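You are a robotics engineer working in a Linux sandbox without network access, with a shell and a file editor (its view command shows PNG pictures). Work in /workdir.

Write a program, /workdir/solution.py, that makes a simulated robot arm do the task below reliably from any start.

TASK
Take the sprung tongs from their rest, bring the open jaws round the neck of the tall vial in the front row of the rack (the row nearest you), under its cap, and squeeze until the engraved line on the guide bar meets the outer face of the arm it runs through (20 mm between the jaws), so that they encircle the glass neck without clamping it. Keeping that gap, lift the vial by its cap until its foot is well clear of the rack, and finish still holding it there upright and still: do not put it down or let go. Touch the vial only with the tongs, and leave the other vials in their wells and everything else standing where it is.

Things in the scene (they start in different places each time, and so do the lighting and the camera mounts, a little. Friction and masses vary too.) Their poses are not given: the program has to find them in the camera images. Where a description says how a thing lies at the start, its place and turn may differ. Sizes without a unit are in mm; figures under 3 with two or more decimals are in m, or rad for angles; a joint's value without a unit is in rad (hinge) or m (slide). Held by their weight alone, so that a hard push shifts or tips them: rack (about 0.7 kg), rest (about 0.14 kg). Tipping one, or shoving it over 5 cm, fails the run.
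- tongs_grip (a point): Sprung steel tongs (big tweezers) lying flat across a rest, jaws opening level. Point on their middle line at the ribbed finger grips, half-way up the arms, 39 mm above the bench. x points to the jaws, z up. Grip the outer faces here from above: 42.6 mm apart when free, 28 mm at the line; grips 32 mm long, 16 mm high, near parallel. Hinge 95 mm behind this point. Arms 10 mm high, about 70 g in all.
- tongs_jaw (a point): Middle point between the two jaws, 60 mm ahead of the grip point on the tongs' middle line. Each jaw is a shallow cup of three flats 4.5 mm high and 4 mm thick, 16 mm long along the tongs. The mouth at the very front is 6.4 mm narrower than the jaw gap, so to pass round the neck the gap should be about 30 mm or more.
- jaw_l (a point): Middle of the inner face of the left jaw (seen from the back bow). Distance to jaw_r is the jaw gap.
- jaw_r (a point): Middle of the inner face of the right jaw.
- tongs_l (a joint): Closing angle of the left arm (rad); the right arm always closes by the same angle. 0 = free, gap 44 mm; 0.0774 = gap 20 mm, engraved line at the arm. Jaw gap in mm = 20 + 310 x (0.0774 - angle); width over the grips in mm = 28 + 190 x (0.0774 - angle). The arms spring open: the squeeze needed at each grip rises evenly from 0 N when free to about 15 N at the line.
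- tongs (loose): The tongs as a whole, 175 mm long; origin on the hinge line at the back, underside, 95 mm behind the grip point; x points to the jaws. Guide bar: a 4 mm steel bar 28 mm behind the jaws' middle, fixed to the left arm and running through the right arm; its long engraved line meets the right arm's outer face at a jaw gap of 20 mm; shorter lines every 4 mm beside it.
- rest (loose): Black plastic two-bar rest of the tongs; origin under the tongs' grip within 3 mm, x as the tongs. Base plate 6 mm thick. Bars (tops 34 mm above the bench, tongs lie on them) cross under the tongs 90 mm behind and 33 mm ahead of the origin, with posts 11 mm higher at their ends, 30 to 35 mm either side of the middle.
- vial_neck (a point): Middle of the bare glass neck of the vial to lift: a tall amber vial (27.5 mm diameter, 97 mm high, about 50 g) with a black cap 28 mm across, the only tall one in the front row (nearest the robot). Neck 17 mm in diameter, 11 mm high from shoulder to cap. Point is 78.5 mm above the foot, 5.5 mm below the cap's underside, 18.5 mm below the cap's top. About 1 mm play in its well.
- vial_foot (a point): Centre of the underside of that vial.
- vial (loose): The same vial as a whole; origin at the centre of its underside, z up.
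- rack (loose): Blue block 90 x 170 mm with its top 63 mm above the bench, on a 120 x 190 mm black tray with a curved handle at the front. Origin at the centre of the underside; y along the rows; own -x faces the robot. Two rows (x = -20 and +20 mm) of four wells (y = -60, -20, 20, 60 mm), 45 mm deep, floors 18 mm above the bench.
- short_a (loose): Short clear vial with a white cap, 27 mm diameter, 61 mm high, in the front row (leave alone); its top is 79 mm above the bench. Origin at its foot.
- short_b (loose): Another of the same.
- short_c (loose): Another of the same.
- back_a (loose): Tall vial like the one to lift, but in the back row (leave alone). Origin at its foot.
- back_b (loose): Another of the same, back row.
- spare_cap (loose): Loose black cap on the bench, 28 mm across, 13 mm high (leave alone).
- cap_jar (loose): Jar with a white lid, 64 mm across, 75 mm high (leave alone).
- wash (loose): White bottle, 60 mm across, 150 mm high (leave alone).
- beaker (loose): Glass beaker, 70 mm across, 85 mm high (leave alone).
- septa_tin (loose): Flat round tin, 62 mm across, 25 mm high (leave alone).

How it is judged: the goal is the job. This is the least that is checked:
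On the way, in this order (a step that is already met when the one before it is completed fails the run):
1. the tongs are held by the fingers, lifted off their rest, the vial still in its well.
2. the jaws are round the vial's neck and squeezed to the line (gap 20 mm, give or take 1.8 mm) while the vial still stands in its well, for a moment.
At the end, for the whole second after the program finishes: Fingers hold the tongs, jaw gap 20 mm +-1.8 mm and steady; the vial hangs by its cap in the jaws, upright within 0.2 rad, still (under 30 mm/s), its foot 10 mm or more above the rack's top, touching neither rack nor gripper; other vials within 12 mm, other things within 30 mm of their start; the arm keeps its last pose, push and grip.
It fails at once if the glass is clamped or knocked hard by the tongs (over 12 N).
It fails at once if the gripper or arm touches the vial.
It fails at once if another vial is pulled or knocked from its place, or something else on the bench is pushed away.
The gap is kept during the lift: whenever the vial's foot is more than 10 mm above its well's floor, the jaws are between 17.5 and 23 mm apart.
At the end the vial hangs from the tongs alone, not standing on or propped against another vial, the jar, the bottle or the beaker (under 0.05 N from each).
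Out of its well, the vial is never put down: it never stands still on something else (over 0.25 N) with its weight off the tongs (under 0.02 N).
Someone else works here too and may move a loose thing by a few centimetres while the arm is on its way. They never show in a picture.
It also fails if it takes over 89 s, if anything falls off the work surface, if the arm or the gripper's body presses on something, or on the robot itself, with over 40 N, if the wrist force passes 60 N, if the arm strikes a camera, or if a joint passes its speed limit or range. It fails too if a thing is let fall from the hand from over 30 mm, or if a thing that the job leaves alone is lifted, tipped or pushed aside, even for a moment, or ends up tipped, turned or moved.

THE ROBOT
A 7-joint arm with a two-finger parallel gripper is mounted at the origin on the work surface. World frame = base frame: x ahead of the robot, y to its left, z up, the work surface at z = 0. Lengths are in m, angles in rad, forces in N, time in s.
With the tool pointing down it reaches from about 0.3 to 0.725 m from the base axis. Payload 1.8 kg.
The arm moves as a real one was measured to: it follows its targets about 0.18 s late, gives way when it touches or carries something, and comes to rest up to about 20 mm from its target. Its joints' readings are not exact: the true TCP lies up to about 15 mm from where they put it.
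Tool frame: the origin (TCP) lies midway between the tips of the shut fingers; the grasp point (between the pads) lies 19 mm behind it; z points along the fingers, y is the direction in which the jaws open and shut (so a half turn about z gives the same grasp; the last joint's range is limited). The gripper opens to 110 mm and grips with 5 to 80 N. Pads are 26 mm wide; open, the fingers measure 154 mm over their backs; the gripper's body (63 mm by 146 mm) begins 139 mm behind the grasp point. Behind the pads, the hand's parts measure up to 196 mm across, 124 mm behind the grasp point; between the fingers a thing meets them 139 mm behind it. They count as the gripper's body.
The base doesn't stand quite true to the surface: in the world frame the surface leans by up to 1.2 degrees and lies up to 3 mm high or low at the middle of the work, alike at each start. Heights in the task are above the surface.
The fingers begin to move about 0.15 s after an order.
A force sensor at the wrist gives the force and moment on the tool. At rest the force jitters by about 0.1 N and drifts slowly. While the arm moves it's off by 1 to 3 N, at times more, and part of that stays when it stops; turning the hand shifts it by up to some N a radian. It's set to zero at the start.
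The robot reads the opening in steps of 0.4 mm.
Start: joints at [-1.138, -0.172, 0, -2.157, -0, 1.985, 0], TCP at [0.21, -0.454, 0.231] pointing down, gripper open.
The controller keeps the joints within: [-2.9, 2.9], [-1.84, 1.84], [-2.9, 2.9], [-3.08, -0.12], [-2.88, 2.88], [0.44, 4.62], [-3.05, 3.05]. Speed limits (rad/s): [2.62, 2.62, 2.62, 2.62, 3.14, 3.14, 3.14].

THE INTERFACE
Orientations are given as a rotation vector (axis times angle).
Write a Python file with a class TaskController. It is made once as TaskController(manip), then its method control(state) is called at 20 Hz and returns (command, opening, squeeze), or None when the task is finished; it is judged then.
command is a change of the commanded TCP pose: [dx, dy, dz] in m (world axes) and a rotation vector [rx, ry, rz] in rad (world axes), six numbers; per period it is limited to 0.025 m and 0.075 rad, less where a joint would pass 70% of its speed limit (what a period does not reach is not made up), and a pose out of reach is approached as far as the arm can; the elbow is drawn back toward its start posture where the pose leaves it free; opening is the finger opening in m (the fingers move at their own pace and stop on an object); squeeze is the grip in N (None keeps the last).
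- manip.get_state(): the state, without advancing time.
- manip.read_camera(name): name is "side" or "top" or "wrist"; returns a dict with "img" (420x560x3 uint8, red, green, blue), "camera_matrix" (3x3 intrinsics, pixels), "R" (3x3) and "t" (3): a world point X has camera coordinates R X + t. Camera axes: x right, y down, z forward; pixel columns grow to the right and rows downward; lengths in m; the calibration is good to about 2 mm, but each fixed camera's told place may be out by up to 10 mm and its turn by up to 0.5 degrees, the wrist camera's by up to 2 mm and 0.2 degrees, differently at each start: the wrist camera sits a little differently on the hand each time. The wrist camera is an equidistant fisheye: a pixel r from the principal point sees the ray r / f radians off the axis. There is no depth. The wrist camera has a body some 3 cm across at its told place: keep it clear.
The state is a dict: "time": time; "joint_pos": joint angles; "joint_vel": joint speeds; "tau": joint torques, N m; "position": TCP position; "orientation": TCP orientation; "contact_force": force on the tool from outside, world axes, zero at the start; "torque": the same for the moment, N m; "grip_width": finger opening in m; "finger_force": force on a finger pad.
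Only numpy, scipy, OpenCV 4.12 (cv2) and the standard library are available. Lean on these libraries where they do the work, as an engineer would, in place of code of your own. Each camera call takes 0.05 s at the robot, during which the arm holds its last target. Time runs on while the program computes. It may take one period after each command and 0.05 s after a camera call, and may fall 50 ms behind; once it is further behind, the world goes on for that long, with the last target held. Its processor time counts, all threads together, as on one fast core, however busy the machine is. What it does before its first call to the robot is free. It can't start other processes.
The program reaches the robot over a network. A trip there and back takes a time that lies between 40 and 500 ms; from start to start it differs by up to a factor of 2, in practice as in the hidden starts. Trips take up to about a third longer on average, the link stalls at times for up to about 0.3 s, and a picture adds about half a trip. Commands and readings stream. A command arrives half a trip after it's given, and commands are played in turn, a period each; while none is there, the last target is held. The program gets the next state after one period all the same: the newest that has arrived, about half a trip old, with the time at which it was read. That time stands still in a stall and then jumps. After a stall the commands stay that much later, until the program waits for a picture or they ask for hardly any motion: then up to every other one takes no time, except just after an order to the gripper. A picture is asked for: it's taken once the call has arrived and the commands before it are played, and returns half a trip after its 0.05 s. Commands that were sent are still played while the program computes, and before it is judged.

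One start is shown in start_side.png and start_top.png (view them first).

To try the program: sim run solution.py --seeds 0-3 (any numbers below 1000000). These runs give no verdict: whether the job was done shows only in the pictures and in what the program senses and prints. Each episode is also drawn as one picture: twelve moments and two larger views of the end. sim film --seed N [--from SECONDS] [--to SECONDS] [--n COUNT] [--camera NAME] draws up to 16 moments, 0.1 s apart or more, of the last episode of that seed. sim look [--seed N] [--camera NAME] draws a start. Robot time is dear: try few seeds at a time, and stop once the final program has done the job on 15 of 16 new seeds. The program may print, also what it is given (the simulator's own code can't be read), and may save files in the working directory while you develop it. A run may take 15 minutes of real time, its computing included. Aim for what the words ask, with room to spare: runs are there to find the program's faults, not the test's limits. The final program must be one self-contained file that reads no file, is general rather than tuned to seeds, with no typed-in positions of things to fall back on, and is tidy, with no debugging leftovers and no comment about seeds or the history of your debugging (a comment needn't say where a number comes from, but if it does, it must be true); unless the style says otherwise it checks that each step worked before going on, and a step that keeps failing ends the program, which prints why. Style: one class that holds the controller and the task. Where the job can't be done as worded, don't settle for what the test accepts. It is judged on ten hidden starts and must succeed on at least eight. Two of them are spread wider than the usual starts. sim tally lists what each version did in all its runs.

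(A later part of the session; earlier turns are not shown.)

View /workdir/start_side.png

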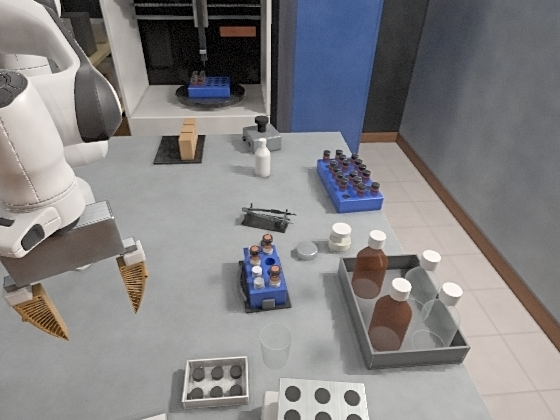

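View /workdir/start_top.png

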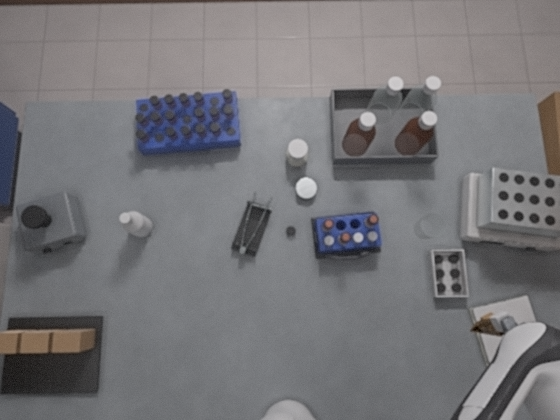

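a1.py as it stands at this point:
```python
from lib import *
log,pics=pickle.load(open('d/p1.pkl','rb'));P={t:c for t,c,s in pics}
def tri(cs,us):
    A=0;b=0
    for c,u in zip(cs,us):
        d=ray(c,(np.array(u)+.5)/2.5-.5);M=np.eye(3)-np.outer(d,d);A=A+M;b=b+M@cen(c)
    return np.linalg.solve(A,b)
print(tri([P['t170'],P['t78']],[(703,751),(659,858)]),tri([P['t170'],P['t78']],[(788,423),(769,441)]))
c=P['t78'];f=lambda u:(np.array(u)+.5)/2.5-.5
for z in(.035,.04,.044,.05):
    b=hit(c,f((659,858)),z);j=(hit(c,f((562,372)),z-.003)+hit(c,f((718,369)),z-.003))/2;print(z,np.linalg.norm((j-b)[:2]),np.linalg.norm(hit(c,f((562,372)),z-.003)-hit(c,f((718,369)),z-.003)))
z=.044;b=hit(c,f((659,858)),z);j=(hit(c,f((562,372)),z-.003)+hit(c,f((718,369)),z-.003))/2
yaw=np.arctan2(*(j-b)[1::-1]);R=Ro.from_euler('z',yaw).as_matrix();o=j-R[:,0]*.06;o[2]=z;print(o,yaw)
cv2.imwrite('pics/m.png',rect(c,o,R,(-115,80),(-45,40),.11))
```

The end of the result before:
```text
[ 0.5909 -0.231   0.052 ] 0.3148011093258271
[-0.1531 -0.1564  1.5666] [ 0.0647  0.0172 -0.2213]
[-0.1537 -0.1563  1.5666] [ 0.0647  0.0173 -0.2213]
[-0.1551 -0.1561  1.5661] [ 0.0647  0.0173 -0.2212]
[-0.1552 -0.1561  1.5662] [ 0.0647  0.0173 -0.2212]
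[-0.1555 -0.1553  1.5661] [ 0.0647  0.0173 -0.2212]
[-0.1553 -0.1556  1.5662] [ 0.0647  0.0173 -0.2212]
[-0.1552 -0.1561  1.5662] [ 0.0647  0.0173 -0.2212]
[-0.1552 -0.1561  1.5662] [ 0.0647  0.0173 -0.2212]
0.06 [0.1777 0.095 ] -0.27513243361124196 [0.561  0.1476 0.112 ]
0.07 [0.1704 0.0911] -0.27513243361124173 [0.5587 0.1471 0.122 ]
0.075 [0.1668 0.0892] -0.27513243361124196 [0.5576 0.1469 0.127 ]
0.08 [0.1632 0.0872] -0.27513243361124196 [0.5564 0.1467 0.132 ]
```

```bash
cd /workdir; cat > probe2.py <<'E'
import numpy as np, pickle, time, os
from scipy.spatial.transform import Rotation as Ro
np.set_printoptions(precision=4,suppress=True)
def down(yaw): return Ro.from_euler('z',yaw)*Ro.from_euler('x',np.pi)
class TaskController:
    def __init__(s, m):
        s.m=m; s.g=None; s.log=[]; s.pics=[]; s.open=0.065; s.sq=30; s.b=np.zeros(6); s.h=[]; s.adapt=False; s.tl=-1
    def control(s, st):
        s.st=st
        if s.g is None:
            s.p=st['position'].copy(); s.R=Ro.from_rotvec(st['orientation']); s.g=s.run(); s.cp=s.p.copy(); s.cR=s.R
        try: next(s.g)
        except StopIteration:
            pickle.dump((s.log,s.pics),open('/workdir/d/p2.pkl','wb')); return None
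        t=st['time']
        if s.adapt and t>s.tl:
            i=max(0,np.searchsorted([h[0] for h in s.h],t-0.4)-1); _,p,R=s.h[i]
            d=np.r_[p-st['position'],(R*Ro.from_rotvec(st['orientation']).inv()).as_rotvec()]
            s.b+=0.14*(d-s.b)
        s.tl=t
        p=s.p+s.b[:3]; R=Ro.from_rotvec(s.b[3:])*s.R
        c=np.r_[p-s.cp,(R*s.cR.inv()).as_rotvec()]; s.cp,s.cR=p,R; s.h.append((t,p,R))
        s.log.append((dict(st),s.p.copy(),s.R.as_rotvec(),s.open,s.b.copy()))
        return c,s.open,s.sq
    def move(s,p,R=None,v=0.25,w=0.8,T=None):
        R=s.R if R is None else R
        p0,R0=s.p.copy(),s.R; d=np.array(p)-p0; r=(R*R0.inv()).as_rotvec()
        T=T or max(0.3,1.5*np.linalg.norm(d)/v,1.5*np.linalg.norm(r)/w); n=int(T/.05+.99)
        s.adapt=v<0.06
        for i in range(1,n+1):
            u=i/n; a=u*u*(3-2*u); s.p=p0+a*d; s.R=Ro.from_rotvec(a*r)*R0
            yield
        yield from s.wait(.5); s.adapt=True
    def wait(s,T):
        for i in range(int(T/.05)): yield
    def pic(s,tag):
        c=s.m.read_camera('wrist'); st=s.m.get_state(); s.pics.append((tag,c,st))
        print(tag,st['time'],'err',(st['position']-s.p)*1e3,(Ro.from_rotvec(st['orientation'])*s.R.inv()).as_rotvec(),st['contact_force'],st['grip_width'],st['finger_force'])
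    def run(s):
        R=down(0.315);g=np.array([0.5909,-0.231,0.030])
        yield from s.move(g+[0,0,.1],R); yield from s.wait(1); s.pic('a')
        yield from s.move(g+[0,0,.055],v=.05); yield from s.wait(1); s.pic('b')
        yield from s.move(g,v=.04); yield from s.wait(1.5); s.pic('c')
        for w in np.linspace(.05,.036,20): s.open=w; yield
        yield from s.wait(1); s.pic('d')
        yield from s.move(g+[0,0,.025],v=.02); yield from s.wait(.5); s.pic('e')
        for w in (.033,.030,.028,.027,.036):
            for w in np.linspace(s.open,w,8): s.open=w; yield
            yield from s.wait(.6); s.pic('f%d'%round(w*1e3))
        yield from s.move(g+[0,0,.14]); s.pic('g')
        R=down(-0.275);x=R.apply([1,0,0]);v=np.array([.5585,.147,.1045-.017])-.0597*x
        yield from s.move(v+[0,0,.08]-.04*x,R); yield from s.wait(.5); s.pic('h')
        yield from s.move(v-.04*x,v=.05); yield from s.wait(1); s.pic('i')
        yield from s.move(v,v=.015); yield from s.wait(1); s.pic('j')
        s.sq=18
        for w in np.linspace(s.open,.028,30): s.open=w; yield
        yield from s.wait(.6); s.pic('k')
        for k in range(5):
            yield from s.move(s.p+[0,0,.002],v=.01); s.pic('l%d'%k)
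        yield from s.move(v+[0,0,.08],v=.02); yield from s.wait(1); s.pic('m')
E
sim run probe2.py --seeds 0; python3 - <<'E'
import pickle,cv2,numpy as np
np.set_printoptions(precision=1,suppress=True,linewidth=200)
from scipy.spatial.transform import Rotation as Ro
log,pics=pickle.load(open('d/p2.pkl','rb'))
ims=[]
for t,c,st in pics:
    im=cv2.resize(c['img'][70:350,170:350,::-1],None,fx=2.2,fy=2.2,interpolation=cv2.INTER_CUBIC);cv2.putText(im,t,(5,20),0,.7,(0,255,255),2)
    if t in('c','d','e','f28','f36','g','i','j','k','m'): ims.append(im)
cv2.imwrite('pics/m.png',np.vstack([np.hstack(ims[:5]),np.hstack(ims[5:])]))
for st,p,r,o,b in log[60::5]: print('%.2f'%st['time'],p*1e3,(st['position']-p)*1e3,1e3*(Ro.from_rotvec(st['orientation'])*Ro.from_rotvec(r).inv()).as_rotvec(),b[:3]*1e3,st['contact_force'],round(o*1e3,1),round(st['grip_width']*1e3,1),round(st['finger_force'],1))
E
```

View /workdir/pics/m.png

```text
seed 0: ran (55.15 s, 0.06 s of it while the program computed)
  peaks (forces smoothed over 0.04 s; joint_speed as a share of its limit): {'wrist_N': 2.54, 'joint_speed': 0.24}
  printed:
    a 4.4417 err [ 0.6702 -3.4686 -0.7741] [-0.0134 -0.0034  0.0018] [-6.2285 -3.7682 -0.2424] 0.06494 0.0
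    b 7.5667 err [ 1.4568 -0.4787 -1.708 ] [0.0007 0.0013 0.0001] [-6.3401 -3.6859  0.0794] 0.06494 0.0
    c 11.9333 err [-0.733   0.2831 -0.0747] [ 0.  0. -0.] [-6.2969 -3.7804  0.0821] 0.06494 0.0
    d 14.2 err [-0.5686  0.1958 -0.0671] [-0.0001 -0.0004 -0.0003] [-6.2065 -3.4424  0.0918] 0.03629 5.899028107523918
    e 17.3667 err [ 1.5565 -0.6495 -0.0919] [-0.0004 -0.0004 -0.    ] [-6.4196 -3.7493 -0.882 ] 0.03629 5.869793817400932
    f33 18.5917 err [ 1.3628 -0.5207  0.3233] [-0. -0.  0.] [-6.4199 -3.7773 -0.6157] 0.033234 8.807757049798965
    f30 19.8167 err [-0.2348  0.089   0.1935] [0.0006 0.0016 0.    ] [-6.4012 -3.815  -0.5619] 0.030178 11.763630956411362
    f28 21.025 err [-0.5245  0.2103  0.1352] [0.0008 0.0019 0.    ] [-6.3197 -3.5454 -0.7712] 0.028268 13.729953310862157
    f27 22.25 err [-0.5449  0.2207  0.1216] [0.0008 0.0019 0.    ] [-6.3539 -3.8528 -0.9181] 0.027504 14.782270110115405
    f36 23.475 err [-0.5493  0.2187  0.12  ] [0.0008 0.0019 0.    ] [-6.1874 -3.937  -0.784 ] 0.03629 5.850212126970291
    g 24.9417 err [-3.2947  0.2272  4.7584] [-0.0069 -0.0078 -0.002 ] [-6.2664 -3.6387 -1.1445] 0.03629 5.854414030909538
    h 28.925 err [-1.9888  0.6926  1.1442] [0.0025 0.0061 0.0031] [-4.5074 -1.1607 -0.5525] 0.03629 5.862209424376488
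    i 33.2417 err [ 1.112   0.5062 -2.6704] [ 0.001  -0.0025  0.0001] [-4.0276 -0.8528 -0.8598] 0.03629 5.862409919500351
    j 39.0 err [ 0.1072 -0.2892 -0.0231] [-0.0018 -0.0005  0.0008] [-4.7924 -1.3418 -0.6766] 0.03629 5.862232446670532
    k 41.3167 err [ 0.1411 -0.3867 -0.0181] [-0.0018 -0.0005  0.0007] [-4.5235 -1.0135 -0.5405] 0.028268 13.730677707777943
    l0 42.3917 err [ 0.7481 -0.222  -0.6945] [-0.002   0.0001  0.0007] [-4.4396 -0.9598 -0.679 ] 0.028268 13.730031371921427
    l1 43.4667 err [ 0.8605 -0.1927 -1.8374] [-0.0025  0.0014  0.0008] [-4.31   -0.8771 -1.2522] 0.028268 13.715949384542796
    l2 44.5417 err [ 1.8371  0.0419 -1.7667] [-0.0024  0.0012  0.0006] [-4.5652 -1.3038 -0.9576] 0.028268 13.718856644881612
    l3 45.6083 err [ 1.2478 -0.178  -0.3759] [-0.0023  0.0007  0.0007] [-4.7907 -1.274  -1.2983] 0.028268 13.711740522912805
    l4 46.6833 err [ 0.9878 -0.2775  0.5057] [-0.002  -0.0005  0.0007] [-4.7387 -1.1415 -1.3518] 0.028268 13.707073399483534
    m 53.725 err [ 0.0858 -0.0056  0.7129] [ 0.0001 -0.0001 -0.    ] [-4.4337 -1.081  -1.2915] 0.028268 13.70783463433213
seed 0 drawn, picture: /workdir/pics/film_4_0.png
1 run
2.92 [ 590.9 -231.   130. ] [-5.6  6.3 -1.7] [ 15.1  -4.8 -28.4] [0. 0. 0.] [-5.  -3.4 -0.3] 65.0 64.9 0.0
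3.17 [ 590.9 -231.   130. ] [-2.8  4.9 -2.4] [ 11.8  -5.5 -17.3] [ 0.4 -0.7  0.3] [-6.4 -3.7 -0.5] 65.0 64.9 0.0
3.43 [ 590.9 -231.   130. ] [-3.1  2.2 -2.3] [  5.8  -3.9 -15. ] [ 1.8 -1.8  1.4] [-6.4 -3.6 -0. ] 65.0 64.9 0.0
3.68 [ 590.9 -231.   130. ] [-1.8  0.7 -1.1] [-0.5 -4.7 -8.2] [ 2.3 -1.8  1.7] [-6.4 -3.6 -0. ] 65.0 64.9 0.0
3.93 [ 590.9 -231.   130. ] [-0.2 -0.8 -0.1] [-5.9 -5.8 -3.1] [ 2.3 -1.6  1.6] [-6.6 -3.6 -0.7] 65.0 64.9 0.0
4.18 [ 590.9 -231.   129.8] [ 0.4 -2.2 -0.3] [-9.9 -4.7 -0.3] [ 2.2 -0.8  1.8] [-6.4 -3.9 -0.3] 65.0 64.9 0.0
4.70 [ 590.9 -231.   124.3] [ 0.8 -3.6  5. ] [-14.4  -2.8   2.5] [1.8 1.  2.1] [-6.5 -3.5 -0.1] 65.0 64.9 0.0
4.94 [ 590.9 -231.   113.7] [ 0.3 -3.1 14.4] [-11.4  -1.1   2. ] [1.7 2.  2.4] [-6.1 -3.7  0.4] 65.0 64.9 0.0
5.20 [ 590.9 -231.   101.3] [-1.5 -1.1 19.6] [-3.   7.9  1.4] [2.2 2.3 3. ] [-6.5 -4.3 -0.3] 65.0 64.9 0.0
5.45 [ 590.9 -231.    90.7] [-4.4  0.8 19.7] [ 5.1 22.1  1.2] [3.8 2.  2.8] [-6.7 -3.8  0.3] 65.0 64.9 0.0
5.70 [ 590.9 -231.    85.2] [-1.8  0.4 14.7] [ 6.6 19.6  1.1] [4.5 1.8 2.3] [-6.5 -3.8  0.4] 65.0 64.9 0.0
5.94 [ 590.9 -231.    85. ] [ 0.2 -0.   5.4] [ 5.2 12.4  0.9] [4.2 1.9 1.8] [-6.  -3.7 -0.1] 65.0 64.9 0.0
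6.19 [ 590.9 -231.    85. ] [ 0.4 -0.   1.6] [3.8 8.2 0.6] [4.1 1.9 1.2] [-6.5 -3.8 -0.3] 65.0 64.9 0.0
6.44 [ 590.9 -231.    85. ] [ 1.2 -0.3  0.7] [2.6 4.8 0.4] [3.7 2.  1. ] [-6.5 -3.5 -0.1] 65.0 64.9 0.0
6.69 [ 590.9 -231.    85. ] [ 1.4 -0.4 -0.3] [1.8 3.  0.2] [3.2 2.1 1.1] [-6.2 -3.6  0.1] 65.0 64.9 0.0
6.94 [ 590.9 -231.    85. ] [ 1.3 -0.4 -1. ] [1.4 2.3 0.2] [2.7 2.2 1.5] [-6.4 -3.6 -0.1] 65.0 64.9 0.0
7.19 [ 590.9 -231.    85. ] [ 1.4 -0.4 -1.4] [1.1 1.7 0.1] [2.3 2.4 2. ] [-6.3 -3.6  0.2] 65.0 64.9 0.0
7.72 [ 590.9 -231.    83.6] [ 1.5 -0.5 -0.3] [0.7 1.2 0.1] [1.6 2.6 2.8] [-6.1 -3.5  0.1] 65.0 64.9 0.0
7.97 [ 590.9 -231.    78.5] [ 1.5 -0.5  4.6] [0.6 0.9 0.1] [1.1 2.8 3.4] [-6.4 -3.7 -0. ] 65.0 64.9 0.0
8.21 [ 590.9 -231.    70.7] [ 0.9 -0.3 10.3] [ 0.2 -0.   0.1] [0.8 2.9 4. ] [-6.6 -3.5  0.4] 65.0 64.9 0.0
8.47 [ 590.9 -231.    61.4] [-0.8  0.4 15.2] [-0.3 -0.8  0.1] [1.  2.8 4.1] [-6.7 -3.8  0.2] 65.0 64.9 0.0
8.71 [ 590.9 -231.    51.6] [-2.9  1.1 19.6] [-0.8 -1.7  0.1] [2.1 2.4 3.1] [-6.3 -4.2  0.5] 65.0 64.9 0.0
8.96 [ 590.9 -231.    42.5] [-3.3  1.3 20. ] [-0.6 -2.1  0.1] [3.2 1.9 2. ] [-6.4 -4.2  0.2] 65.0 64.9 0.0
9.21 [ 590.9 -231.    35.2] [-2.3  1.1 15.8] [ 0.3 -1.2  0.2] [3.9 1.6 1.7] [-6.9 -4.4 -0.4] 65.0 64.9 0.0
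9.47 [ 590.9 -231.    30.8] [-1.6  0.8 10.2] [ 0.9 -0.3  0.2] [4.5 1.3 1.4] [-6.3 -4.1  0. ] 65.0 64.9 0.0
9.72 [ 590.9 -231.    30. ] [-1.1  0.7  4.9] [ 0.9 -0.1  0.2] [4.9 1.1 0.8] [-6.7 -3.9 -0.2] 65.0 64.9 0.0
9.97 [ 590.9 -231.    30. ] [-0.9  0.5  1.8] [ 0.7 -0.   0.1] [5.2 0.9 0.4] [-6.8 -3.9 -0.5] 65.0 64.9 0.0
10.21 [ 590.9 -231.    30. ] [-0.8  0.4  1.3] [ 0.4 -0.1  0. ] [ 5.4  0.8 -0.1] [-6.4 -3.7 -0. ] 65.0 64.9 0.0
10.47 [ 590.9 -231.    30. ] [-0.7  0.4  1.2] [ 0.2 -0.3  0. ] [ 5.7  0.6 -0.5] [-6.1 -3.6  0.4] 65.0 64.9 0.0
10.71 [ 590.9 -231.    30. ] [-0.7  0.3  0.7] [ 0.1 -0.2 -0. ] [ 5.9  0.5 -0.7] [-6.4 -3.8  0. ] 65.0 64.9 0.0
10.97 [ 590.9 -231.    30. ] [-0.7  0.3  0.2] [ 0.1 -0.  -0. ] [ 6.2  0.4 -0.8] [-6.5 -3.6  0.2] 65.0 64.9 0.0
11.22 [ 590.9 -231.    30. ] [-0.7  0.3  0.1] [ 0.1 -0.  -0. ] [ 6.4  0.3 -0.8] [-6.6 -3.5 -0.4] 65.0 64.9 0.0
11.46 [ 590.9 -231.    30. ] [-0.7  0.3  0. ] [ 0. -0. -0.] [ 6.7  0.2 -0.8] [-6.1 -3.8  0.2] 65.0 64.9 0.0
11.98 [ 590.9 -231.    30. ] [-0.7  0.3 -0.1] [ 0.  0. -0.] [ 6.9  0.1 -0.8] [-6.2 -3.7  0.2] 49.3 64.9 0.0
12.23 [ 590.9 -231.    30. ] [-0.7  0.3 -0.1] [ 0.  0. -0.] [ 7.3 -0.  -0.8] [-6.3 -3.5  0.1] 45.6 64.9 0.0
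12.49 [ 590.9 -231.    30. ] [-0.7  0.3 -0.1] [ 0.  0. -0.] [ 7.5 -0.1 -0.7] [-6.3 -3.6  0.3] 41.9 47.4 0.0
12.74 [ 590.9 -231.    30. ] [-0.7  0.4 -0.1] [ 0.2 -0.1 -0. ] [ 7.7 -0.2 -0.7] [-6.3 -3.8  0.3] 38.2 43.5 0.2
12.98 [ 590.9 -231.    30. ] [-0.6  0.5 -0.1] [ 0.2 -0.1 -0. ] [ 7.9 -0.4 -0.7] [-6.5 -3.5  0.3] 36.0 40.1 2.5
13.24 [ 590.9 -231.    30. ] [-0.5  0.5 -0.1] [ 0.3 -0.3  0.2] [ 8.1 -0.6 -0.6] [-6.3 -3.6  0.5] 36.0 36.3 5.7
13.48 [ 590.9 -231.    30. ] [-0.5  0.5 -0.1] [ 0.3 -0.4  0.2] [ 8.3 -0.7 -0.6] [-6.4 -3.4  0.4] 36.0 36.3 6.0
13.73 [ 590.9 -231.    30. ] [-0.5  0.5 -0.1] [ 0.3 -0.4  0. ] [ 8.5 -0.9 -0.5] [-6.1 -3.4  0.6] 36.0 36.3 5.9
14.25 [ 590.9 -231.    30.2] [-0.6  0.2 -0.3] [-0.1 -0.4 -0.4] [ 8.7 -1.  -0.5] [-6.5 -3.6  0.3] 36.0 36.3 5.9
14.50 [ 590.9 -231.    32.2] [-0.6  0.1 -2.3] [-0.1 -0.4 -0.4] [ 9.  -1.1 -0.5] [-6.5 -3.4  0.1] 36.0 36.3 5.9
14.76 [ 590.9 -231.    35.9] [-0.3 -0.1 -5.8] [-0.5 -0.7 -0.3] [ 9.  -1.1 -0.4] [-6.4 -3.7 -0.6] 36.0 36.3 5.9
15.00 [ 590.9 -231.    40.5] [ 1.1 -0.8 -9.3] [-1.6 -3.3 -0.2] [ 8.7 -0.8  0.2] [-6.6 -3.8 -1. ] 36.0 36.3 5.9
15.25 [ 590.9 -231.    45.4] [  3.8  -1.7 -11.9] [-3.5 -8.2  0. ] [ 7.4 -0.2  1.4] [-6.4 -3.5 -0.7] 36.0 36.3 5.9
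15.51 [ 590.9 -231.    49.9] [  7.2  -2.9 -13.6] [ -5.9 -14.3   0.2] [4.9 0.8 3.4] [-6.5 -3.9 -0.9] 36.0 36.3 5.9
15.75 [ 590.9 -231.    53.3] [  8.4  -3.4 -13.5] [ -6.6 -15.7   0.2] [1.9 2.  5.6] [-5.7 -4.  -1.2] 36.0 36.3 5.9
16.00 [ 590.9 -231.    54.9] [ 6.  -2.7 -8.6] [ -5.  -10.2   0.2] [-0.1  2.9  7.3] [-6.3 -3.6 -0.6] 36.0 36.3 5.9
16.25 [ 590.9 -231.    55. ] [ 3.9 -1.8 -3. ] [-3.5 -6.   0.1] [-1.3  3.5  7.7] [-6.2 -4.  -0.8] 36.0 36.3 5.9
16.50 [ 590.9 -231.    55. ] [ 2.9 -1.3 -1. ] [-2.4 -3.8 -0.2] [-2.2  3.9  8. ] [-6.3 -3.6 -0.9] 36.0 36.3 5.9
16.75 [ 590.9 -231.    55. ] [ 2.2 -1.  -1.1] [-1.4 -1.9 -0.2] [-3.   4.2  8.4] [-6.5 -3.4 -0.9] 36.0 36.3 5.9
17.00 [ 590.9 -231.    55. ] [ 1.8 -0.8 -1. ] [-0.8 -0.8 -0.1] [-3.6  4.5  8.7] [-6.4 -3.8 -0.8] 36.0 36.3 5.9
17.52 [ 590.9 -231.    55. ] [ 1.5 -0.6  0.1] [-0.4 -0.4 -0. ] [-4.4  4.8  8.8] [-6.4 -3.7 -0.7] 34.7 36.3 5.9
17.77 [ 590.9 -231.    55. ] [ 1.5 -0.6  0.1] [-0.3 -0.3 -0. ] [-4.9  5.   8.8] [-6.2 -3.7 -0.8] 33.0 35.9 6.2
18.02 [ 590.9 -231.    55. ] [ 1.4 -0.6  0.2] [-0.1 -0.1  0. ] [-5.4  5.2  8.7] [-6.2 -3.7 -0.6] 33.0 33.6 8.3
18.27 [ 590.9 -231.    55. ] [ 1.4 -0.5  0.3] [-0.1 -0.1  0. ] [-5.8  5.4  8.6] [-6.4 -3.6 -1. ] 33.0 33.2 8.8
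18.80 [ 590.9 -231.    55. ] [ 1.4 -0.5  0.3] [-0.  -0.   0.1] [-6.5  5.6  8.5] [-6.4 -3.9 -1.3] 31.3 33.2 8.8
19.04 [ 590.9 -231.    55. ] [ 1.3 -0.5  0.3] [0.  0.1 0.1] [-6.9  5.8  8.4] [-6.5 -3.9 -0.9] 30.0 32.5 9.5
19.29 [ 590.9 -231.    55. ] [ 0.6 -0.2  0.2] [0.3 0.9 0. ] [-7.1  5.8  8.3] [-6.6 -4.  -1. ] 30.0 30.6 11.5
19.54 [ 590.9 -231.    55. ] [ 0.1 -0.   0.2] [0.5 1.3 0. ] [-7.1  5.9  8.3] [-6.3 -4.  -0.7] 30.0 30.2 11.8
20.06 [ 590.9 -231.    55. ] [-0.3  0.1  0.2] [0.6 1.7 0. ] [-6.9  5.8  8.2] [-6.  -3.9 -0.7] 28.6 30.2 11.8
20.31 [ 590.9 -231.    55. ] [-0.4  0.2  0.2] [0.7 1.8 0. ] [-6.8  5.8  8.1] [-6.4 -3.4 -0.8] 28.0 29.4 12.5
20.56 [ 590.9 -231.    55. ] [-0.5  0.2  0.1] [0.8 1.9 0. ] [-6.6  5.7  8.1] [-6.2 -3.7 -0.7] 28.0 28.3 13.7
21.07 [ 590.9 -231.    55. ] [-0.5  0.2  0.1] [0.8 1.9 0. ] [-6.4  5.6  8. ] [-6.1 -3.6 -0.9] 27.9 28.3 13.7
21.32 [ 590.9 -231.    55. ] [-0.5  0.2  0.1] [0.8 1.9 0. ] [-6.2  5.5  8. ] [-6.  -3.9 -1.1] 27.1 28.3 13.7
21.57 [ 590.9 -231.    55. ] [-0.5  0.2  0.1] [0.8 1.9 0. ] [-6.   5.4  7.9] [-6.1 -3.7 -0.7] 27.0 27.9 14.2
21.82 [ 590.9 -231.    55. ] [-0.5  0.2  0.1] [0.8 1.9 0. ] [-5.8  5.4  7.9] [-6.1 -3.8 -0.8] 27.0 27.5 14.8
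22.36 [ 590.9 -231.    55. ] [-0.5  0.2  0.1] [0.8 1.9 0. ] [-5.6  5.3  7.8] [-6.3 -3.5 -0.6] 29.6 27.5 14.8
22.60 [ 590.9 -231.    55. ] [-0.5  0.2  0.1] [0.8 1.9 0. ] [-5.4  5.2  7.8] [-6.3 -3.5 -0.8] 36.0 27.5 14.8
22.86 [ 590.9 -231.    55. ] [-0.5  0.2  0.1] [0.8 1.9 0. ] [-5.2  5.1  7.7] [-6.  -3.6 -0.8] 36.0 33.2 8.7
23.10 [ 590.9 -231.    55. ] [-0.5  0.2  0.1] [0.8 1.9 0. ] [-5.   5.   7.7] [-6.3 -3.5 -0.9] 36.0 36.3 5.9
23.62 [ 590.9 -231.    77.8] [ -0.5   0.2 -22.7] [0.8 1.9 0. ] [-5.   5.   7.7] [-6.4 -3.6 -0.8] 36.0 36.3 5.9
23.87 [ 590.9 -231.   136.5] [  0.3  -0.2 -78.7] [-0.6 -1.3 -0. ] [-5.   5.   7.7] [-6.2 -3.6 -1.9] 36.0 36.3 5.9
24.12 [ 590.9 -231.   170. ] [ -1.8  -0.2 -72.4] [-2.1  0.8 -0.5] [-5.   5.   7.7] [-5.8 -3.3 -2.4] 36.0 36.3 5.9
24.37 [ 590.9 -231.   170. ] [ -1.6  -0.7 -10.1] [-7.1 -7.8 -1.8] [-5.   5.   7.7] [-7.2 -3.4  1.1] 36.0 36.3 5.9
24.62 [ 590.9 -231.   170. ] [-2.5 -0.   7.6] [ -8.7 -12.2  -1.9] [-5.   5.   7.7] [-6.1 -3.6 -0.5] 36.0 36.3 5.9
25.13 [ 587.4 -220.1  169.9] [  0.2 -10.7   4.8] [-7.  -7.8 13.9] [-5.   5.   7.7] [-6.4 -3.5 -0.9] 36.0 36.3 5.9
25.38 [ 578.  -190.4  169.7] [ 10.  -38.6   4.7] [-6.2 -7.3 59.2] [-5.   5.   7.7] [-6.8 -4.1 -0.9] 36.0 36.3 5.9
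25.63 [ 564.1 -146.5  169.5] [ 20.8 -65.6   0.5] [  0.5   4.  108.7] [-5.   5.   7.7] [-6.2 -4.9 -1. ] 36.0 36.3 5.9
25.88 [547.2 -93.  169.1] [ 25.1 -81.2   1. ] [  5.9  19.9 136.2] [-5.   5.   7.7] [-6.1 -3.8 -0.4] 36.0 36.3 5.9
26.13 [528.6 -34.4 168.8] [ 28.5 -88.8   3.3] [  5.9  22.6 153. ] [-5.   5.   7.7] [-5.4 -3.8 -1.2] 36.0 36.3 5.9
26.39 [509.9  24.6 168.4] [ 28.1 -87.7   3.4] [  4.3  23.8 156.2] [-5.   5.   7.7] [-4.7 -4.7 -0.1] 36.0 36.3 5.9
26.64 [492.5  79.5 168.1] [ 25.5 -82.1   3.6] [  1.9  23.9 151.1] [-5.   5.   7.7] [-6.  -1.1 -0.4] 36.0 36.3 5.9
26.89 [477.9 125.7 167.8] [ 20.4 -70.6   3.9] [ -1.6  22.8 135.3] [-5.   5.   7.7] [-5.5 -0.6 -1.2] 36.0 36.3 5.9
27.13 [467.5 158.6 167.6] [ 13.9 -54.8   3.9] [ -5.3  21.1 111.5] [-5.   5.   7.7] [-5.  -0.6 -0.5] 36.0 36.3 5.9
27.38 [462.7 173.6 167.5] [ 11.  -51.    4.1] [ -8.4  19.3 101.8] [-5.   5.   7.7] [-5.  -2.4 -1. ] 36.0 36.3 5.9
27.64 [462.5 174.1 167.5] [  3.5 -25.5   3.5] [-8.8 18.9 54. ] [-5.   5.   7.7] [-5.3 -0.9  0. ] 36.0 36.3 5.9
27.88 [462.5 174.1 167.5] [-4.4 -2.   3.5] [-10.6  17.6  30.1] [-5.   5.   7.7] [-5.  -0.7 -1. ] 36.0 36.3 5.9
28.14 [462.5 174.1 167.5] [-5.5  0.9  3.5] [-10.   17.6  22.6] [-2.4  4.5  6.1] [-4.5 -0.9 -1. ] 36.0 36.3 5.9
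28.38 [462.5 174.1 167.5] [-5.2  0.1  3.7] [-7.3 18.2 19.7] [-1.   4.7  5. ] [-4.6 -1.3 -0.7] 36.0 36.3 5.9
29.08 [462.5 174.1 165.9] [-2.   1.1  2.4] [3.4 5.3 1.8] [0.3 4.3 4.2] [-4.7 -1.  -0.5] 36.0 36.3 5.9
29.33 [462.5 174.1 160.1] [-1.5  1.4  8. ] [ 4.8  3.4 -0.2] [0.8 3.8 3.9] [-4.6 -1.1 -0.3] 36.0 36.3 5.9
29.57 [462.5 174.1 151.1] [-1.5  1.5 14.2] [ 7.6  0.4 -2.6] [1.2 3.3 3.9] [-4.9 -1.1 -0.7] 36.0 36.3 5.9
29.82 [462.5 174.1 139.8] [-3.1  1.4 19.8] [ 9.9 -1.6 -3.8] [2.3 2.8 3.5] [-4.5 -0.4 -0.2] 36.0 36.3 5.9
30.07 [462.5 174.1 127.5] [-3.6  1.6 22.7] [10.9 -2.  -4.2] [3.6 2.3 2.5] [-4.3 -1.1 -0.4] 36.0 36.3 5.9
30.15 [462.5 174.1 115.2] [-3.3  1.4 31.4] [10.1 -1.8 -4. ] [4.  2.1 2.4] [-5.1 -1.3 -0.1] 36.0 36.3 5.9
30.57 [462.5 174.1 103.9] [-1.8  0.8 23.7] [ 5.1  2.2 -2.4] [4.8 1.8 0.1] [-4.5 -1.6 -0.7] 36.0 36.3 5.9
30.83 [462.5 174.1  94.9] [-0.8  0.7 24. ] [ 4.5 -0.7 -2.2] [ 4.9  1.5 -3.2] [-4.  -0.7 -0.6] 36.0 36.3 5.9
31.07 [462.5 174.1  89.1] [-0.3  0.3 16.9] [ 2.5 -1.7 -1.5] [ 5.1  1.4 -4.6] [-4.9 -1.3 -0.4] 36.0 36.3 5.9
31.32 [462.5 174.1  87.5] [-0.5 -0.   4.4] [ 0.6  0.8 -0.9] [ 5.2  1.4 -4. ] [-4.5 -1.2 -0.8] 36.0 36.3 5.9
31.57 [462.5 174.1  87.5] [-0.2 -0.  -3.1] [-0.2  1.7 -0.5] [ 5.3  1.4 -2.7] [-4.9 -1.3 -0.6] 36.0 36.3 5.9
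31.82 [462.5 174.1  87.5] [-0.  0. -5.] [-0.5  2.1 -0.2] [ 5.3  1.4 -0.9] [-4.1 -0.8 -0.6] 36.0 36.3 5.9
32.08 [462.5 174.1  87.5] [ 0.   0.1 -5. ] [-0.4  2.   0. ] [5.3 1.4 0.8] [-4.4 -1.  -0.4] 36.0 36.3 5.9
32.33 [462.5 174.1  87.5] [-0.   0.2 -5. ] [-0.4  2.   0.1] [5.3 1.3 2.5] [-4.6 -1.  -0.6] 36.0 36.3 5.9
32.58 [462.5 174.1  87.5] [-0.   0.2 -5. ] [-0.4  2.   0.1] [5.3 1.3 4.2] [-4.4 -0.8 -0.6] 36.0 36.3 5.9
32.83 [462.6 174.1  87.5] [-0.   0.2 -4.9] [-0.3  1.9  0.1] [5.3 1.2 5.8] [-4.6 -1.1 -0.7] 36.0 36.3 5.9
33.49 [463.2 173.9  87.5] [ 0.8  0.8 -2. ] [ 1.4 -3.8  0.2] [4.6 0.9 7. ] [-4.5 -0.9 -0.6] 36.0 36.3 5.9
33.74 [464.5 173.5  87.5] [-0.3  1.1 -1.6] [ 1.6 -4.6 -0.1] [4.1 0.7 7.5] [-4.6 -1.2 -1.2] 36.0 36.3 5.9
33.99 [466.5 172.9  87.5] [-1.8  1.2 -1. ] [ 1.9 -5.8 -1. ] [3.6 0.6 7.8] [-4.3 -1.3 -0.7] 36.0 36.3 5.9
34.23 [469.1 172.2  87.5] [-3.   1.4 -0.2] [ 2.2 -7.8 -2.4] [3.2 0.5 7.9] [-4.4 -1.1 -0.9] 36.0 36.3 5.9
34.49 [472.1 171.4  87.5] [-3.7  1.6  1.2] [  3.  -11.   -4.5] [2.9 0.4 7.4] [-4.3 -0.8 -0.7] 36.0 36.3 5.9
34.74 [475.4 170.4  87.5] [-4.6  1.8  2.7] [  3.8 -14.5  -6.9] [2.6 0.3 6.5] [-4.5 -0.7 -0.2] 36.0 36.3 5.9
34.98 [478.9 169.5  87.5] [-5.3  1.9  3.9] [  4.4 -17.6  -9.5] [2.4 0.3 5.1] [-4.6 -1.2 -1. ] 36.0 36.3 5.9
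35.23 [482.5 168.4  87.5] [-6.   2.   2.9] [  2.9 -14.2 -12.4] [2.2 0.2 4.1] [-4.3 -0.9 -0.5] 36.0 36.3 5.9
35.48 [486.1 167.4  87.5] [-6.2  2.2  1.3] [  1.1  -8.6 -12.2] [2.2 0.  3.8] [-4.8 -1.2 -0.8] 36.0 36.3 5.9
35.73 [489.5 166.5  87.5] [-5.9  2.2  0.5] [ 0.1 -5.  -7.9] [ 2.1 -0.1  3.6] [-4.6 -1.  -0.4] 36.0 36.3 5.9
35.99 [492.7 165.6  87.5] [-5.4  2.1  0.3] [-0.5 -3.1 -4. ] [ 2.  -0.3  3.5] [-4.7 -1.2 -0.5] 36.0 36.3 5.9
36.24 [495.6 164.8  87.5] [-5.   2.   0.2] [-0.8 -2.1 -1.8] [ 2.  -0.5  3.5] [-4.8 -1.2 -0.7] 36.0 36.3 5.9
36.48 [497.9 164.1  87.5] [-4.5  1.8  0.1] [-1.1 -1.4 -0.4] [ 2.  -0.6  3.4] [-4.4 -1.1 -0.9] 36.0 36.3 5.9
36.73 [499.7 163.6  87.5] [-3.5  1.5  0. ] [-1.3 -1.   0.4] [ 2.  -0.8  3.4] [-4.7 -0.7 -0.8] 36.0 36.3 5.9
36.98 [500.8 163.3  87.5] [-2.5  1.2 -0.1] [-1.5 -0.7  0.7] [ 2.1 -1.   3.4] [-4.3 -0.7 -0.4] 36.0 36.3 5.9
37.23 [501.  163.2  87.5] [-1.2  0.7 -0.1] [-1.6 -0.6  0.9] [ 2.1 -1.1  3.5] [-4.6 -0.9 -0.5] 36.0 36.3 5.9
37.48 [501.  163.2  87.5] [-0.3  0.4 -0.1] [-1.7 -0.5  0.9] [ 2.2 -1.2  3.5] [-4.6 -1.4 -0.7] 36.0 36.3 5.9
37.73 [501.  163.2  87.5] [-0.1  0.2 -0.1] [-1.8 -0.4  0.9] [ 2.2 -1.3  3.5] [-4.7 -1.  -0.6] 36.0 36.3 5.9
37.99 [501.  163.2  87.5] [-0.1  0.  -0.1] [-1.8 -0.4  0.9] [ 2.3 -1.3  3.6] [-4.5 -1.1 -0.7] 36.0 36.3 5.9
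38.23 [501.  163.2  87.5] [ 0.  -0.1 -0. ] [-1.8 -0.5  0.9] [ 2.3 -1.3  3.6] [-4.6 -1.3 -0.6] 36.0 36.3 5.9
38.48 [501.  163.2  87.5] [ 0.1 -0.2 -0. ] [-1.8 -0.5  0.8] [ 2.2 -1.2  3.6] [-4.4 -0.9 -0.8] 36.0 36.3 5.9
38.73 [501.  163.2  87.5] [ 0.1 -0.2 -0. ] [-1.8 -0.5  0.8] [ 2.2 -1.1  3.6] [-4.6 -1.  -0.6] 36.0 36.3 5.9
39.25 [501.  163.2  87.5] [ 0.1 -0.3 -0. ] [-1.8 -0.5  0.8] [ 2.1 -1.   3.6] [-4.6 -1.1 -0.5] 34.6 36.3 5.9
39.50 [501.  163.2  87.5] [ 0.1 -0.3 -0. ] [-1.8 -0.5  0.8] [ 2.1 -0.9  3.6] [-4.7 -1.  -0.5] 33.2 35.5 6.5
39.75 [501.  163.2  87.5] [ 0.1 -0.4 -0. ] [-1.8 -0.5  0.7] [ 2.1 -0.7  3.6] [-4.4 -1.  -0.8] 31.9 34.0 7.9
40.01 [501.  163.2  87.5] [ 0.1 -0.4 -0. ] [-1.8 -0.5  0.7] [ 2.  -0.6  3.6] [-4.7 -1.1 -0.6] 30.5 32.9 9.3
40.25 [501.  163.2  87.5] [ 0.1 -0.4 -0. ] [-1.8 -0.5  0.7] [ 2.  -0.5  3.6] [-4.5 -1.2 -0.8] 29.1 31.3 10.6
40.50 [501.  163.2  87.5] [ 0.1 -0.4 -0. ] [-1.8 -0.5  0.7] [ 1.9 -0.4  3.6] [-4.6 -1.1 -0.6] 28.0 30.2 12.0
40.75 [501.  163.2  87.5] [ 0.1 -0.4 -0. ] [-1.8 -0.5  0.7] [ 1.9 -0.2  3.6] [-4.4 -1.3 -0.6] 28.0 28.7 13.3
41.00 [501.  163.2  87.5] [ 0.1 -0.4 -0. ] [-1.8 -0.5  0.7] [ 1.8 -0.1  3.7] [-4.6 -0.9 -0.9] 28.0 28.3 13.7
41.52 [501.  163.2  89.4] [ 0.1 -0.4 -1.9] [-1.8 -0.5  0.7] [1.8 0.1 3.7] [-4.5 -1.1 -0.6] 28.0 28.3 13.7
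41.77 [501.  163.2  89.5] [ 0.2 -0.4 -1.7] [-2.   0.   0.7] [1.7 0.2 3.7] [-4.7 -1.1 -0.8] 28.0 28.3 13.7
42.02 [501.  163.2  89.5] [ 0.7 -0.2 -0.7] [-2.   0.   0.7] [1.4 0.3 4. ] [-4.4 -1.2 -0.7] 28.0 28.3 13.7
42.55 [501.  163.2  91. ] [ 0.7 -0.2 -2.2] [-2.   0.1  0.7] [1.1 0.4 4.4] [-4.5 -1.1 -0.6] 28.0 28.3 13.7
42.80 [501.  163.2  91.5] [ 0.7 -0.3 -2.6] [-2.2  0.5  0.7] [0.8 0.5 4.7] [-4.4 -1.1 -0.8] 28.0 28.3 13.7
43.05 [501.  163.2  91.5] [ 0.9 -0.2 -1.8] [-2.4  1.2  0.7] [0.5 0.5 5.3] [-4.3 -1.  -1.1] 28.0 28.3 13.7
43.57 [501.  163.2  92.5] [ 0.9 -0.2 -2.8] [-2.5  1.4  0.7] [0.1 0.6 6.1] [-4.5 -1.2 -0.8] 28.0 28.3 13.7
43.82 [501.  163.2  93.5] [ 0.9 -0.2 -3.8] [-2.5  1.5  0.8] [-0.2  0.7  6.9] [-4.3 -0.8 -1. ] 28.0 28.3 13.7
44.08 [501.  163.2  93.5] [ 1.4 -0.  -2.7] [-2.6  1.9  0.7] [-0.6  0.7  7.6] [-4.4 -1.1 -1. ] 28.0 28.3 13.7
44.58 [501.  163.2  94. ] [ 1.8  0.  -2.2] [-2.4  1.1  0.6] [-1.4  0.7  8.5] [-4.6 -1.2 -1. ] 28.0 28.3 13.7
44.83 [501.  163.2  95.5] [ 1.8  0.  -3.2] [-2.3  0.9  0.6] [-2.2  0.7  9.1] [-4.6 -1.3 -0.8] 28.0 28.3 13.7
45.09 [501.  163.2  95.5] [ 1.3 -0.2 -1.6] [-2.5  1.3  0.6] [-2.6  0.7  9.3] [-4.6 -1.3 -1.3] 28.0 28.3 13.7
45.33 [501.  163.2  95.6] [ 1.2 -0.2 -0.6] [-2.4  0.8  0.6] [-3.   0.8  9.5] [-4.5 -1.1 -1.3] 28.0 28.3 13.7
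45.87 [501.  163.2  97.5] [ 1.3 -0.2 -2.3] [-2.3  0.5  0.7] [-3.6  0.9  9.7] [-4.4 -1.1 -1.4] 28.0 28.3 13.7
46.11 [501.  163.2  97.5] [ 1.  -0.3 -1.4] [-2.4  0.6  0.7] [-3.9  0.9  9.7] [-4.6 -1.3 -1.4] 28.0 28.3 13.7
46.36 [501.  163.2  97.5] [ 1.  -0.3  0.4] [-2.  -0.4  0.7] [-4.3  1.   9.6] [-4.6 -0.9 -1.4] 28.0 28.3 13.7
46.88 [501.  163.2  98. ] [ 1.  -0.3  0. ] [-2.  -0.5  0.7] [-4.8  1.2  9.3] [-4.7 -1.1 -1.3] 28.0 28.3 13.7
47.14 [501.  163.2  99.3] [ 0.9 -0.3 -1.3] [-2.1 -0.4  0.7] [-5.1  1.3  9.2] [-4.6 -1.  -1.3] 28.0 28.3 13.7
47.38 [501.  163.2 101.4] [ 0.7 -0.4 -3.1] [-2.2 -0.1  0.7] [-5.3  1.4  9.2] [-4.6 -0.8 -1.3] 28.0 28.3 13.7
47.63 [501.  163.2 104.2] [ 0.4 -0.5 -4.4] [-2.2 -0.1  0.7] [-5.4  1.6  9.2] [-4.7 -1.1 -1.4] 28.0 28.3 13.7
47.89 [501.  163.2 107.5] [-0.1 -0.6 -5.3] [-2.1 -0.4  0.6] [-5.4  1.8  9.2] [-3.8 -0.8 -1.3] 28.0 28.3 13.7
48.13 [501.  163.2 111.4] [-0.8 -0.7 -6.5] [-1.6 -0.5  0.2] [-5.1  2.   9.1] [-4.4 -1.3 -1.1] 28.0 28.3 13.7
48.38 [501.  163.2 115.6] [-1.6 -0.9 -7.6] [-1.1 -0.6 -0. ] [-4.6  2.3  9.3] [-4.5 -1.  -1.3] 28.0 28.3 13.7
48.63 [501.  163.2 120.2] [-1.8 -0.9 -8.3] [-0.9 -0.5 -0.1] [-3.9  2.6  9.5] [-4.3 -1.7 -1.2] 28.0 28.3 13.7
48.88 [501.  163.2 125.1] [-1.2 -0.6 -8.3] [-0.7 -0.4 -0.2] [-3.6  2.8  9.4] [-4.5 -1.2 -1.3] 28.0 28.3 13.7
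49.13 [501.  163.2 130. ] [-0.5 -0.4 -8.6] [-0.6 -0.2 -0.3] [-3.4  2.9  9.6] [-4.6 -1.  -0.7] 28.0 28.3 13.7
49.38 [501.  163.2 135. ] [-0.2 -0.2 -8.7] [-0.7  0.1 -0.3] [-3.3  3.   9.5] [-4.5 -1.  -1. ] 28.0 28.3 13.7
49.63 [501.  163.2 139.9] [ 0.  -0.2 -8.6] [-0.6  0.  -0.3] [-3.4  3.1  9.4] [-4.5 -1.  -1.2] 28.0 28.3 13.7
49.88 [501.  163.2 144.8] [ 0.1 -0.1 -8.5] [-0.6  0.  -0.3] [-3.4  3.1  9.5] [-4.5 -1.1 -0.8] 28.0 28.3 13.7
50.13 [501.  163.2 149.4] [ 0.1 -0.1 -8.2] [-0.6  0.  -0.3] [-3.5  3.1  9.4] [-4.3 -0.6 -1.4] 28.0 28.3 13.7
50.39 [501.  163.2 153.6] [ 0.2 -0.1 -7.6] [-0.5 -0.  -0.3] [-3.5  3.2  9.6] [-4.3 -1.1 -1.4] 28.0 28.3 13.7
50.63 [501.  163.2 157.5] [ 0.2 -0.1 -7.2] [-0.5  0.  -0.3] [-3.6  3.2  9.6] [-4.7 -1.  -1.3] 28.0 28.3 13.7
50.88 [501.  163.2 160.8] [ 0.2 -0.1 -6.2] [-0.5 -0.1 -0.2] [-3.6  3.2  9.5] [-5.  -0.8 -1.4] 28.0 28.3 13.7
51.14 [501.  163.2 163.6] [ 0.2 -0.  -6.3] [-0.3 -0.4 -0.2] [-3.7  3.2 10.1] [-5.  -0.7 -1.3] 28.0 28.3 13.7
51.38 [501.  163.2 165.7] [ 0.1 -0.1 -6.1] [-0.5  0.3 -0.2] [-3.7  3.2 11. ] [-4.6 -1.1 -1.3] 28.0 28.3 13.7
51.64 [501.  163.2 167. ] [ 0.1 -0.1 -3.9] [-0.5  0.3 -0.2] [-3.8  3.3 11.3] [-4.3 -1.2 -0.7] 28.0 28.3 13.7
51.89 [501.  163.2 167.5] [ 0.2 -0.1 -1.1] [-0.3 -0.2 -0.2] [-3.9  3.3 11.2] [-4.8 -0.9 -1. ] 28.0 28.3 13.7
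52.13 [501.  163.2 167.5] [ 0.2 -0.1  0.4] [-0.2 -0.3 -0.2] [-3.9  3.3 10.9] [-4.7 -1.1 -1.1] 28.0 28.3 13.7
52.39 [501.  163.2 167.5] [ 0.1 -0.   0.7] [-0.  -0.2 -0.1] [-3.9  3.3 10.7] [-4.5 -1.2 -1.3] 28.0 28.3 13.7
52.63 [501.  163.2 167.5] [ 0.1 -0.   0.7] [-0.  -0.2 -0. ] [-4.   3.3 10.4] [-4.6 -1.2 -1.3] 28.0 28.3 13.7
52.89 [501.  163.2 167.5] [ 0.1 -0.   0.7] [ 0.  -0.2 -0. ] [-4.   3.3 10.2] [-4.7 -1.  -1.2] 28.0 28.3 13.7
53.14 [501.  163.2 167.5] [ 0.1 -0.   0.7] [ 0.  -0.2 -0. ] [-4.   3.3 10. ] [-4.4 -1.  -1.3] 28.0 28.3 13.7
53.38 [501.  163.2 167.5] [ 0.1 -0.   0.7] [ 0.1 -0.2 -0. ] [-4.1  3.3  9.7] [-4.7 -1.2 -1.5] 28.0 28.3 13.7
```

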